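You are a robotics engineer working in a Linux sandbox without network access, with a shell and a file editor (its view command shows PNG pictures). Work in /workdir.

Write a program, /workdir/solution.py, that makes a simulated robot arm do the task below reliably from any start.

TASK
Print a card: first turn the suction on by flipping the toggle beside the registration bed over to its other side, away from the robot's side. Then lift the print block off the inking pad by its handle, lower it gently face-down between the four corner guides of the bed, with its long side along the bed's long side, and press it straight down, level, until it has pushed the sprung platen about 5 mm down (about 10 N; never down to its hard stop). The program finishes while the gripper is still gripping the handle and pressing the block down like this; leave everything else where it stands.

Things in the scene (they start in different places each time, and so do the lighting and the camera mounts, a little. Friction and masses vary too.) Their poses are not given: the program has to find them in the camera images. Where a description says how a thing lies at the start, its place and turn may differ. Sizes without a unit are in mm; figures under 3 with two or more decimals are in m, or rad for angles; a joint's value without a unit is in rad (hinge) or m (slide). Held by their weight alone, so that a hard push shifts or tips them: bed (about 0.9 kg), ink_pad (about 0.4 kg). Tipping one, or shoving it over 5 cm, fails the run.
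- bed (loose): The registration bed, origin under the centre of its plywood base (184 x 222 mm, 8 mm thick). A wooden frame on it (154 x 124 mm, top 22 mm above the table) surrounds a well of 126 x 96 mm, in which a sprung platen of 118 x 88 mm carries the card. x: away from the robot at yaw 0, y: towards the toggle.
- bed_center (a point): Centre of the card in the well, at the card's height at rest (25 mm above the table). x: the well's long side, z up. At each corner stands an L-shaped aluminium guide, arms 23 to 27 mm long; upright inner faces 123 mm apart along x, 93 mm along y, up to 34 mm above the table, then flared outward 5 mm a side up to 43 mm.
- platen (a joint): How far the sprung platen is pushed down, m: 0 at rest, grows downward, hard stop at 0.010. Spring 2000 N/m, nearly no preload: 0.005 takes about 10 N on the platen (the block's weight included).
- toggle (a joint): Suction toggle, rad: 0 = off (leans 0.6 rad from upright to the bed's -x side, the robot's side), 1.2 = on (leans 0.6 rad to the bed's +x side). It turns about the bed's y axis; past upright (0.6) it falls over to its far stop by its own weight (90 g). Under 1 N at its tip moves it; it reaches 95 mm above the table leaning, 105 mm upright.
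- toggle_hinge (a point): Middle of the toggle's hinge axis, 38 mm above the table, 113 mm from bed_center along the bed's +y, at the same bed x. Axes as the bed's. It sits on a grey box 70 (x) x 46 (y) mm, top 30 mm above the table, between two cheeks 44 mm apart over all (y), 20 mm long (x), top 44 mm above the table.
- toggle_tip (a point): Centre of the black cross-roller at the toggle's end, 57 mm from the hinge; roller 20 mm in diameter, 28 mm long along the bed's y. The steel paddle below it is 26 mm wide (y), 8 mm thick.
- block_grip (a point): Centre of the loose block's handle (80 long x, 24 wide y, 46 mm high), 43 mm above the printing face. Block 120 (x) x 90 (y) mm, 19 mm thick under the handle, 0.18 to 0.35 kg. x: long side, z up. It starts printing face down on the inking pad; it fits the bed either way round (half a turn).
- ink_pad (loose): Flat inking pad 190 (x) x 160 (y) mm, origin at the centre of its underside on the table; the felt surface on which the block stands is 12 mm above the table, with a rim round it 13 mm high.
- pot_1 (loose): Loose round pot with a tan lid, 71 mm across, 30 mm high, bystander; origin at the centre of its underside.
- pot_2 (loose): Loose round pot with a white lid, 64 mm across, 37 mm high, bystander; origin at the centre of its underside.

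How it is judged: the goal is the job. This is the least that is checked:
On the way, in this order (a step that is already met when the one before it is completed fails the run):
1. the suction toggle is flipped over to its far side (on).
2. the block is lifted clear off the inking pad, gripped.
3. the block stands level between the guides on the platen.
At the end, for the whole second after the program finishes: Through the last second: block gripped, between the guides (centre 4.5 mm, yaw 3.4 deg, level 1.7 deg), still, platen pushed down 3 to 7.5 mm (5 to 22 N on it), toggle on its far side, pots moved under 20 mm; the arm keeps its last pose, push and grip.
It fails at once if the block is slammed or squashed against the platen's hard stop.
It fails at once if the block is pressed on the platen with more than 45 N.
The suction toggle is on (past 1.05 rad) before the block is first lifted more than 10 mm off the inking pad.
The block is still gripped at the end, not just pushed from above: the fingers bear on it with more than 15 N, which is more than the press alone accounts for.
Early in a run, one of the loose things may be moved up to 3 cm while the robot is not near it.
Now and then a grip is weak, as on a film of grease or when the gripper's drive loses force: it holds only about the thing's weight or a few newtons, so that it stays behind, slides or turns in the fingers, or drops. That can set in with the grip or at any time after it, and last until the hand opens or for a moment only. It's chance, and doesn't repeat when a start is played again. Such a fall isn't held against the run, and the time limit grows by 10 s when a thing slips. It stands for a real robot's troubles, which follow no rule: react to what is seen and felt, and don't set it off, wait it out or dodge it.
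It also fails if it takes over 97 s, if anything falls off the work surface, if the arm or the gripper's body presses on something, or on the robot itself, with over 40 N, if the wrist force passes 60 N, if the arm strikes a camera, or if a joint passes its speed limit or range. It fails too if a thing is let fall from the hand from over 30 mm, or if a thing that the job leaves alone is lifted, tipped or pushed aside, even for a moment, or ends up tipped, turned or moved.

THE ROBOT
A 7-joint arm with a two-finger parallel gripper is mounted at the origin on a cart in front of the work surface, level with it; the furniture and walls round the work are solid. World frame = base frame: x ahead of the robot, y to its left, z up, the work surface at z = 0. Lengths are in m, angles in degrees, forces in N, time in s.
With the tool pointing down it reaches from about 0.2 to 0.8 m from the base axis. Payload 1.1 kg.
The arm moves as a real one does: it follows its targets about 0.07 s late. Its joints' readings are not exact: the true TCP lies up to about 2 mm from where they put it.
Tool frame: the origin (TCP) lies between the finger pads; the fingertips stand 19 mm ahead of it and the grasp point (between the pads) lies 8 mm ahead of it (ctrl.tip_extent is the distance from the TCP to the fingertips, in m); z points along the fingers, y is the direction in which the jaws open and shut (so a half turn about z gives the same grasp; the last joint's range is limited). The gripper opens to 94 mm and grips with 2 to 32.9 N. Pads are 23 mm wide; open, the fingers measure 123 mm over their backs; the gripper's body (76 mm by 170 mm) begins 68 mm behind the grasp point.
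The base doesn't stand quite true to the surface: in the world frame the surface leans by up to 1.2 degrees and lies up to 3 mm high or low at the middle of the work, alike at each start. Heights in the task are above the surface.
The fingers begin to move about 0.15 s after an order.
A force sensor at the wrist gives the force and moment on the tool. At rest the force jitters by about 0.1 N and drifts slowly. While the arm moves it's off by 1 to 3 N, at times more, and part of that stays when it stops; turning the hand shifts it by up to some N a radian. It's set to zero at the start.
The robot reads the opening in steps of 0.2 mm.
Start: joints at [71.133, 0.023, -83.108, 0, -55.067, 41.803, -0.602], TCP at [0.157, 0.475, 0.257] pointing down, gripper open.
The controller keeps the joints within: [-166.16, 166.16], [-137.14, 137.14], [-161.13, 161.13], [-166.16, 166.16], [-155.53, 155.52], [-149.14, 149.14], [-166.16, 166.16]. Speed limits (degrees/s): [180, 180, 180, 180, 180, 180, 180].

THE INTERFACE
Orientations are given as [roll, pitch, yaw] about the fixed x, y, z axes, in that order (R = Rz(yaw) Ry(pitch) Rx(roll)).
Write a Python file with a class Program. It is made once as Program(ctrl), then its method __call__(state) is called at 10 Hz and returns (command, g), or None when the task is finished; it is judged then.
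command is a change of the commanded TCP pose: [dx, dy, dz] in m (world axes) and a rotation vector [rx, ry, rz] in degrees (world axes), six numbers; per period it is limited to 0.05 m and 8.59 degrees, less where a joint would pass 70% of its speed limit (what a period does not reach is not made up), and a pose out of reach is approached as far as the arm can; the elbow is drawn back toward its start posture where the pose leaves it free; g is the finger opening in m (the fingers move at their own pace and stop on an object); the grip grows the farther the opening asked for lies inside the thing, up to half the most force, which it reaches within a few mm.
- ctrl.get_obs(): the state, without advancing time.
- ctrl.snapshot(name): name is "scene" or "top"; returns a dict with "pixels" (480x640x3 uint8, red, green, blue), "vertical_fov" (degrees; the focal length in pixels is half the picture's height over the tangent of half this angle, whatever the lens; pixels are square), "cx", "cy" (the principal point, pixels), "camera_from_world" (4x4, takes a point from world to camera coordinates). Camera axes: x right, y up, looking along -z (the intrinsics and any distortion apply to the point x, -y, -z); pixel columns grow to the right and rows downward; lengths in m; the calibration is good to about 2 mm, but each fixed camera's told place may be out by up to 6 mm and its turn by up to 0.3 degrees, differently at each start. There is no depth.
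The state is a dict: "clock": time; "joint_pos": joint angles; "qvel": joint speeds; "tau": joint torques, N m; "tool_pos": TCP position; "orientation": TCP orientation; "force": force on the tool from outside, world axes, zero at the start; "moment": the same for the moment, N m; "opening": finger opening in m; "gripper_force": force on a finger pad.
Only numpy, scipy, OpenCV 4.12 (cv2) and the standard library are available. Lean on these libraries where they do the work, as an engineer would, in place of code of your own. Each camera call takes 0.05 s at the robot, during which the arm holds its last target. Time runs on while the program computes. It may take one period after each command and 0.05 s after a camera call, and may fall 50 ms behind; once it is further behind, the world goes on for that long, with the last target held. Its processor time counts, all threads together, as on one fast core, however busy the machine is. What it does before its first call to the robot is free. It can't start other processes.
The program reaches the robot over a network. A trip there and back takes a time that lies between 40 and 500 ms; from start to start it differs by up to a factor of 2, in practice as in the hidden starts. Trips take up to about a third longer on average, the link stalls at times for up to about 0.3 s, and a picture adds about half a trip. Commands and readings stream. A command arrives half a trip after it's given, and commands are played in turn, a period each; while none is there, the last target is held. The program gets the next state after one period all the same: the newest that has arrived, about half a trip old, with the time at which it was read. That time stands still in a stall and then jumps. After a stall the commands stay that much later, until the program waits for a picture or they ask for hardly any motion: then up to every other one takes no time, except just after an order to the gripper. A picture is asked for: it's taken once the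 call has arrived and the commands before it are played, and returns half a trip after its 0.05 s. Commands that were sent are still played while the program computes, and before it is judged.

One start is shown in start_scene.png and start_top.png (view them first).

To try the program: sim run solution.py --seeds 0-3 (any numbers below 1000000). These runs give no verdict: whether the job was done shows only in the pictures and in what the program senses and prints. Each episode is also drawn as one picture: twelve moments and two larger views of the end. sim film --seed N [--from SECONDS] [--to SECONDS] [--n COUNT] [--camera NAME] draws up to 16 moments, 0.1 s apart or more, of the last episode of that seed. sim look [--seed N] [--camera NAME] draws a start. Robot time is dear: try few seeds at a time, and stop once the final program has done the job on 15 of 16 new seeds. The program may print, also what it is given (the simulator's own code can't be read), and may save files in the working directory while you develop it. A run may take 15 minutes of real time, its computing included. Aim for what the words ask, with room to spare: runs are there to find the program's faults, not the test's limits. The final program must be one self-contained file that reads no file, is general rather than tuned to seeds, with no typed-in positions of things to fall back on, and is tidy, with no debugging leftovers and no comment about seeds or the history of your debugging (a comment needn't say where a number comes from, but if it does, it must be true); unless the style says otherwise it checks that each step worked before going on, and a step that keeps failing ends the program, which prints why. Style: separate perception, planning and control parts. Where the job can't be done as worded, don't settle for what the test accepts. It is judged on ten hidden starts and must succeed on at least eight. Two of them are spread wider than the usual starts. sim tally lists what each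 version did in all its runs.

View /workdir/start_scene.png

View /workdir/start_top.png

```bash
cd /workdir; ls -la; sim --help; sim run --help; sim look --help; sim film --help; nproc; python3 -V
```

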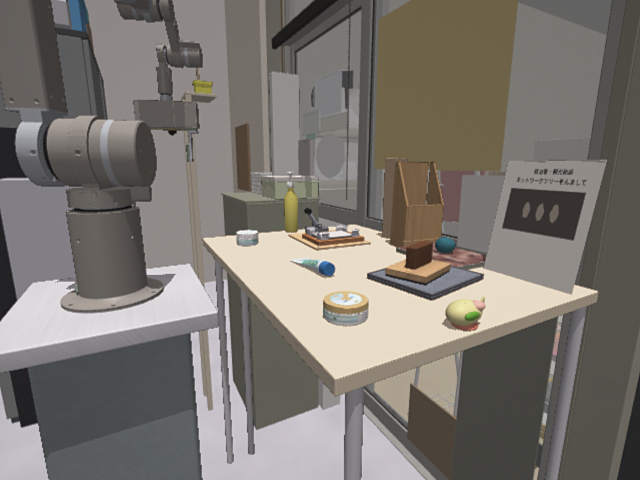

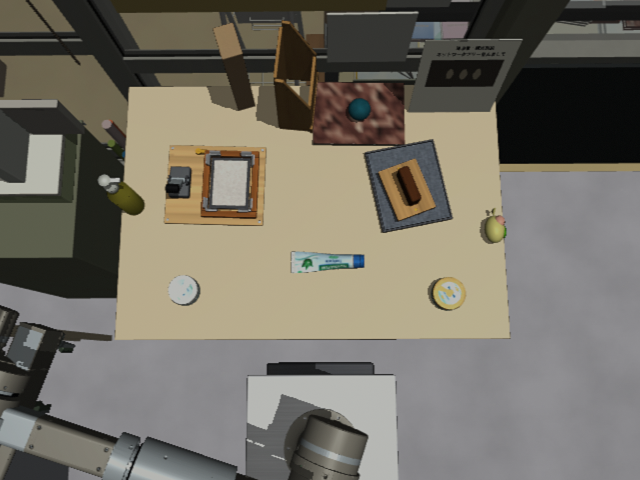

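```text
total 680
drwxr-xr-x  3 agent agent   4096 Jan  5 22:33 .
drwxr-xr-x 23 root  root    4096 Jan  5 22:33 ..
drwxr-xr-x  2 agent agent   4096 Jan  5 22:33 pics
-rw-r--r--  1 agent agent 368922 Jan  1  1970 start_scene.png
-rw-r--r--  1 agent agent 309194 Jan  1  1970 start_top.png
usage: sim [-h] {run,look,film,tally} ...

positional arguments:
  {run,look,film,tally}

options:
  -h, --help            show this help message and exit
usage: sim run [-h] [--seeds SEEDS] [--film] program

positional arguments:
  program

options:
  -h, --help     show this help message and exit
  --seeds SEEDS
  --film
usage: sim look [-h] [--seed SEED] [--camera CAMERA]

options:
  -h, --help       show this help message and exit
  --seed SEED
  --camera CAMERA
usage: sim film [-h] [--seed SEED] [--from START] [--to STOP] [--n N]
                [--camera CAMERA]

options:
  -h, --help       show this help message and exit
  --seed SEED
  --from START
  --to STOP
  --n N
  --camera CAMERA
4
Python 3.13.15
```

```bash
cd /workdir; for s in 0 1 2; do sim look --seed $s; done; sim look --seed 3 --camera top; ls pics; python3 -c "import cv2,scipy,numpy;print(cv2.__version__,scipy.__version__,numpy.__version__)"; python3 -c "import matplotlib"; sim tally
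```

```text
picture: /workdir/pics/look_1.png
picture: /workdir/pics/look_2.png
picture: /workdir/pics/look_3.png
picture: /workdir/pics/look_4.png
look_1.png
look_2.png
look_3.png
look_4.png
4.12.0 1.16.1 2.3.5
no runs yet
Traceback (most recent call last):
  File "<string>", line 1, in <module>
    import matplotlib
ModuleNotFoundError: No module named 'matplotlib'
```

View /workdir/pics/look_1.png

View /workdir/pics/look_4.png

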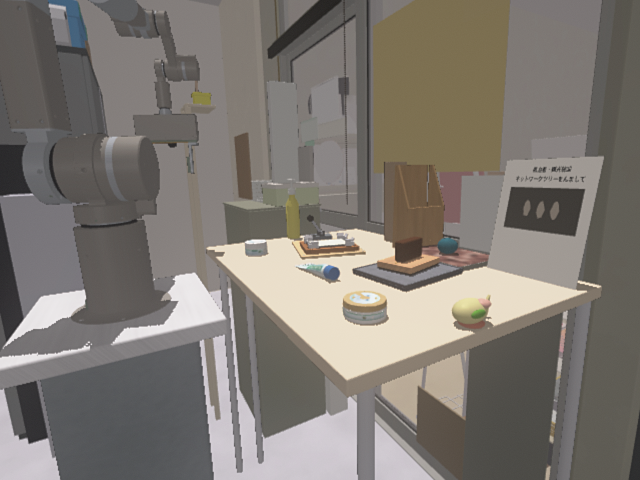

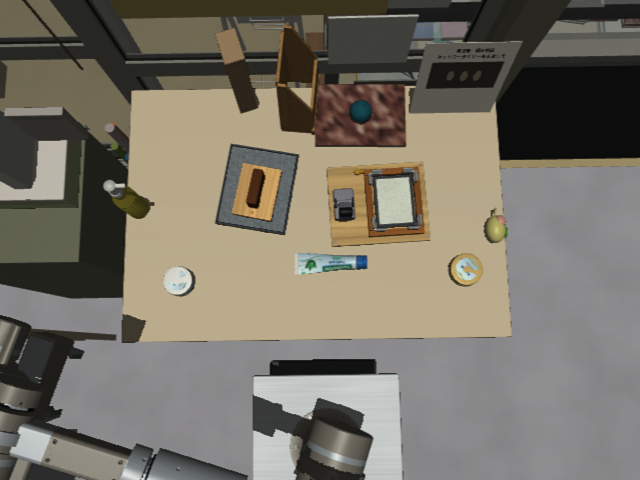

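```bash
cd /workdir; mkdir -p data; for s in $(seq 0 35); do p=$(sim look --seed $s --camera top | awk '{print $2}'); mv $p data/look_top_$s.png; done
cat > cap.py <<'E'
import pickle, os, numpy as np
class Program:
    def __init__(s, ctrl):
        s.c=ctrl
    def __call__(s, st):
        d={n:s.c.snapshot(n) for n in ("top","scene")}
        d['st']=st
        k=len([f for f in os.listdir('/workdir/data') if f.startswith('cap')])
        pickle.dump(d,open('/workdir/data/cap_%d_%d.pkl'%(k,os.getpid()),'wb'))
        print(st, s.c.tip_extent, s.c.get_obs()['clock'], [a for a in dir(s.c) if a[0]!='_'])
        for n in ("top","scene"): print({k:v for k,v in d[n].items() if k!='pixels'})
        return None
E
sim run cap.py --seeds 0; ls data | grep cap
python3 -c "
import cv2,numpy as np
ims=[cv2.imread(f'data/look_top_{s}.png')[70:350,110:520] for s in range(16)]
cv2.imwrite('pics/m.png',np.vstack([np.hstack(ims[i:i+4]) for i in range(0,16,4)]))"
```

View /workdir/pics/m.png

```text
seed 0: ran (2.29 s)
  peaks (forces smoothed over 0.04 s; joint_speed as a share of its limit): {'wrist_N': 0.01, 'joint_speed': 0.0}
  printed:
    {'clock': 0.0, 'joint_pos': array([ 7.11326118e+01,  5.51193430e-02, -8.31645308e+01,  5.81897139e-03,
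           -5.50797676e+01,  4.18019234e+01, -6.00288039e-01]), 'qvel': array([-0.12262168, -0.05743362, -0.05785179, -0.03015049,  0.02187972,
            0.24893913,  0.04027767]), 'tau': array([-2.37651778e-01, -1.99400911e+01,  2.05643344e+01, -4.69000992e-01,
            1.39592022e+00, -2.65904839e-02,  8.05691005e-03]), 'tool_pos': array([0.15653641, 0.47444042, 0.25669673]), 'orientation': array([ 1.79993160e+02, -1.01274895e-01, -1.08266402e+02]), 'force': array([0., 0., 0.]), 'moment': array([-0.00253442, -0.00163936, -0.00381217]), 'gripper_force': 0.0, 'opening': 0.09405} 0.019 0.85 ['PlanningError', 'get_obs', 'snapshot', 'tip_extent']
    {'vertical_fov': 42.19459608359408, 'cx': 312.0464980100615, 'cy': 234.49012977735734, 'camera_from_world': array([[ 0.00269681, -0.99991154,  0.01302495,  0.03091397],
           [ 0.98368238,  0.00499571,  0.17984441, -0.47164636],
           [-0.17989357,  0.0123274 ,  0.98360883, -1.30866582],
           [ 0.        ,  0.        ,  0.        ,  1.        ]])}
    {'vertical_fov': 69.31185774473124, 'cx': 328.33198099851984, 'cy': 237.24310010311737, 'camera_from_world': array([[ 0.86833444, -0.49434645, -0.0402106 , -0.37767191],
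           [ 0.13501515,  0.15758793,  0.97823154, -0.13891227],
           [-0.47724858, -0.85486118,  0.20358328, -0.64301882],
           [ 0.        ,  0.        ,  0.        ,  1.        ]])}
1 run
cap_0_1357.pkl
```

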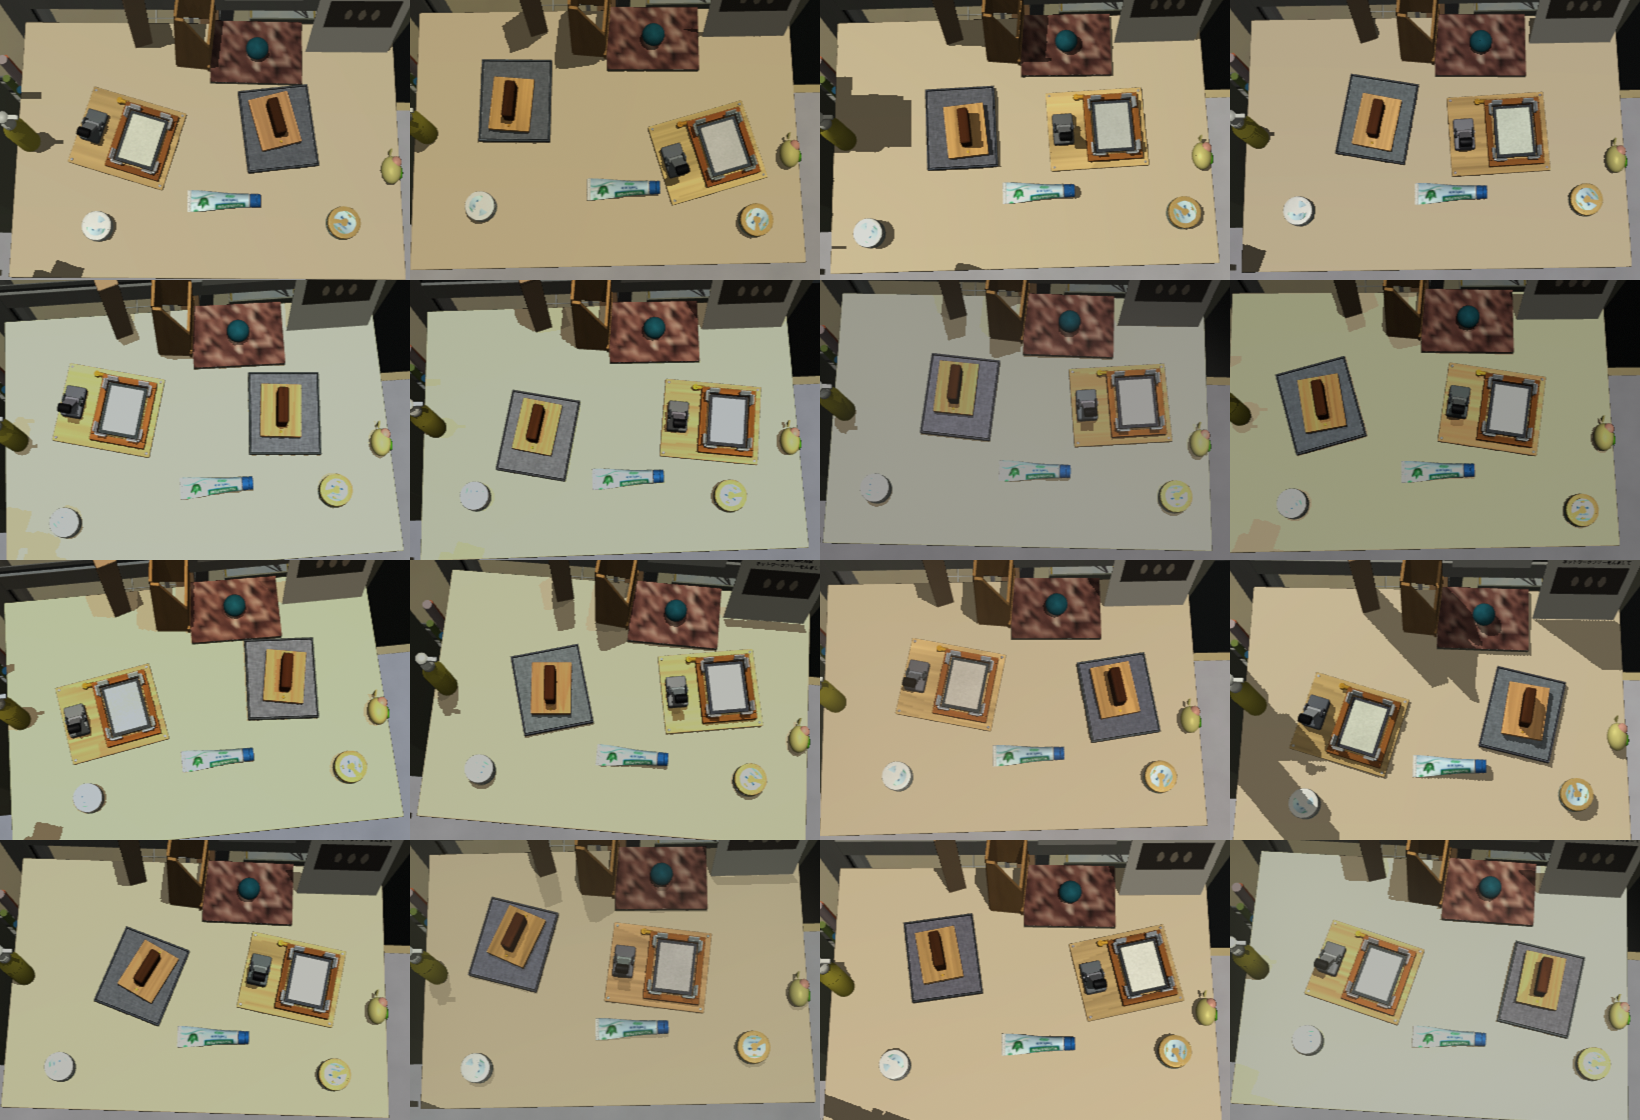

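```bash
cd /workdir; sim run cap.py --seeds 1-6 | grep -A3 vertical | cut -c1-170; ls data | grep cap; ls pics
python3 -c "
import cv2,numpy as np,pickle,glob,os
L=[cv2.imread(f'data/look_top_{s}.png')[...,::-1].astype(float) for s in range(7)]
for f in glob.glob('data/cap_*_*.pkl'):
    d=pickle.load(open(f,'rb')); e=[np.abs(l-d['top']['pixels']).mean() for l in L]; print(f,np.argmin(e),min(e)); os.rename(f,'data/s%d.pkl'%np.argmin(e))
d=pickle.load(open('data/s3.pkl','rb'))
a=cv2.resize(d['top']['pixels'][135:255,205:445,::-1],None,fx=6,fy=6,interpolation=cv2.INTER_CUBIC)
b=cv2.resize(d['scene']['pixels'][205:325,270:510,::-1],None,fx=6,fy=6,interpolation=cv2.INTER_CUBIC)
cv2.imwrite('pics/m.png',np.vstack([a,b]))"
```

View /workdir/pics/m.png

```text
    {'vertical_fov': 42.19459608359408, 'cx': 312.0464980100615, 'cy': 234.49012977735734, 'camera_from_world': array([[-0.01889435, -0.99971802,  0.01438332,  0.0232962 
           [ 0.98761893, -0.0164211 ,  0.15601025, -0.43799928],
           [-0.15573007,  0.01715295,  0.98765071, -1.31551847],
           [ 0.        ,  0.        ,  0.        ,  1.        ]])}
    {'vertical_fov': 69.31185774473124, 'cx': 328.33198099851984, 'cy': 237.24310010311737, 'camera_from_world': array([[ 0.86411503, -0.50316827, -0.01126503, -0.3958093
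           [ 0.11655702,  0.17829459,  0.97704939, -0.13041694],
           [-0.48961176, -0.84559608,  0.21271483, -0.6151694 ],
           [ 0.        ,  0.        ,  0.        ,  1.        ]])}
--
    {'vertical_fov': 42.19459608359408, 'cx': 312.0464980100615, 'cy': 234.49012977735734, 'camera_from_world': array([[-0.02899332, -0.99957593,  0.00270994,  0.03387934
           [ 0.9841304 , -0.0280703 ,  0.17521246, -0.45527328],
           [-0.17506209,  0.00774692,  0.98452692, -1.33745303],
           [ 0.        ,  0.        ,  0.        ,  1.        ]])}
    {'vertical_fov': 69.31185774473124, 'cx': 328.33198099851984, 'cy': 237.24310010311737, 'camera_from_world': array([[ 0.86755095, -0.49733411, -0.00375898, -0.3850922
           [ 0.11238279,  0.1886671 ,  0.97558948, -0.1230501 ],
           [-0.48448473, -0.84679602,  0.21957012, -0.64526262],
           [ 0.        ,  0.        ,  0.        ,  1.        ]])}
--
    {'vertical_fov': 42.19459608359408, 'cx': 312.0464980100615, 'cy': 234.49012977735734, 'camera_from_world': array([[-0.01230335, -0.99990747,  0.00580351,  0.02571926
           [ 0.98659912, -0.01119482,  0.16277851, -0.45307255],
           [-0.16269848,  0.00772846,  0.98664557, -1.33534291],
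           [ 0.        ,  0.        ,  0.        ,  1.        ]])}
    {'vertical_fov': 69.31185774473124, 'cx': 328.33198099851984, 'cy': 237.24310010311737, 'camera_from_world': array([[ 0.87923021, -0.47609532,  0.0169556 , -0.3786622
           [ 0.08538021,  0.19249143,  0.97757725, -0.12685318],
           [-0.46868376, -0.85806777,  0.20989339, -0.63762869],
           [ 0.        ,  0.        ,  0.        ,  1.        ]])}
--
    {'vertical_fov': 42.19459608359408, 'cx': 312.0464980100615, 'cy': 234.49012977735734, 'camera_from_world': array([[-0.07494068, -0.99716943,  0.00608474,  0.04568746
           [ 0.98052112, -0.0725758 ,  0.18251327, -0.47204776],
           [-0.18155505,  0.01964389,  0.98318456, -1.29983227],
           [ 0.        ,  0.        ,  0.        ,  1.        ]])}
    {'vertical_fov': 69.31185774473124, 'cx': 328.33198099851984, 'cy': 237.24310010311737, 'camera_from_world': array([[ 0.86480766, -0.50208115, -0.00471598, -0.3907844
           [ 0.12765244,  0.21077121,  0.96916477, -0.1277326 ],
           [-0.48560537, -0.83874312,  0.24636844, -0.62328517],
           [ 0.        ,  0.        ,  0.        ,  1.        ]])}
--
    {'vertical_fov': 42.19459608359408, 'cx': 312.0464980100615, 'cy': 234.49012977735734, 'camera_from_world': array([[-0.03762268, -0.99926116,  0.00785345,  0.03408127
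           [ 0.9816601 , -0.0354879 ,  0.18730741, -0.46126286],
           [-0.18689032,  0.01475642,  0.98226995, -1.33174905],
           [ 0.        ,  0.        ,  0.        ,  1.        ]])}
    {'vertical_fov': 69.31185774473124, 'cx': 328.33198099851984, 'cy': 237.24310010311737, 'camera_from_world': array([[ 0.85658288, -0.51552084, -0.02245077, -0.3884448
           [ 0.11431083,  0.14715045,  0.98248653, -0.15232425],
           [-0.50318864, -0.84414751,  0.18497617, -0.60296781],
           [ 0.        ,  0.        ,  0.        ,  1.        ]])}
--
    {'vertical_fov': 42.19459608359408, 'cx': 312.0464980100615, 'cy': 234.49012977735734, 'camera_from_world': array([[ 2.36221237e-02, -9.99673900e-01,  9.69991386e-03,
             5.39512019e-05],
           [ 9.84949913e-01,  2.49337361e-02,  1.71032095e-01,
            -4.48879209e-01],
--
    {'vertical_fov': 69.31185774473124, 'cx': 328.33198099851984, 'cy': 237.24310010311737, 'camera_from_world': array([[ 0.86564054, -0.49988177, -0.02801215, -0.3855252
           [ 0.13267191,  0.17507787,  0.97557465, -0.15714181],
           [-0.48276767, -0.84821339,  0.21787477, -0.6144178 ],
           [ 0.        ,  0.        ,  0.        ,  1.        ]])}
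cap_0_1357.pkl
cap_1_1399.pkl
cap_2_1396.pkl
cap_3_1397.pkl
cap_4_1401.pkl
cap_5_1429.pkl
cap_6_1432.pkl
look_1.png
look_2.png
look_3.png
look_4.png
m.png
data/cap_4_1401.pkl 4 0.47512803819444444
data/cap_1_1399.pkl 3 0.47721571180555555
data/cap_3_1397.pkl 1 0.4795735677083333
data/cap_0_1357.pkl 0 0.4659233940972222
data/cap_2_1396.pkl 2 0.4814214409722222
data/cap_6_1432.pkl 6 0.49584852430555554
data/cap_5_1429.pkl 5 0.4860492621527778
```

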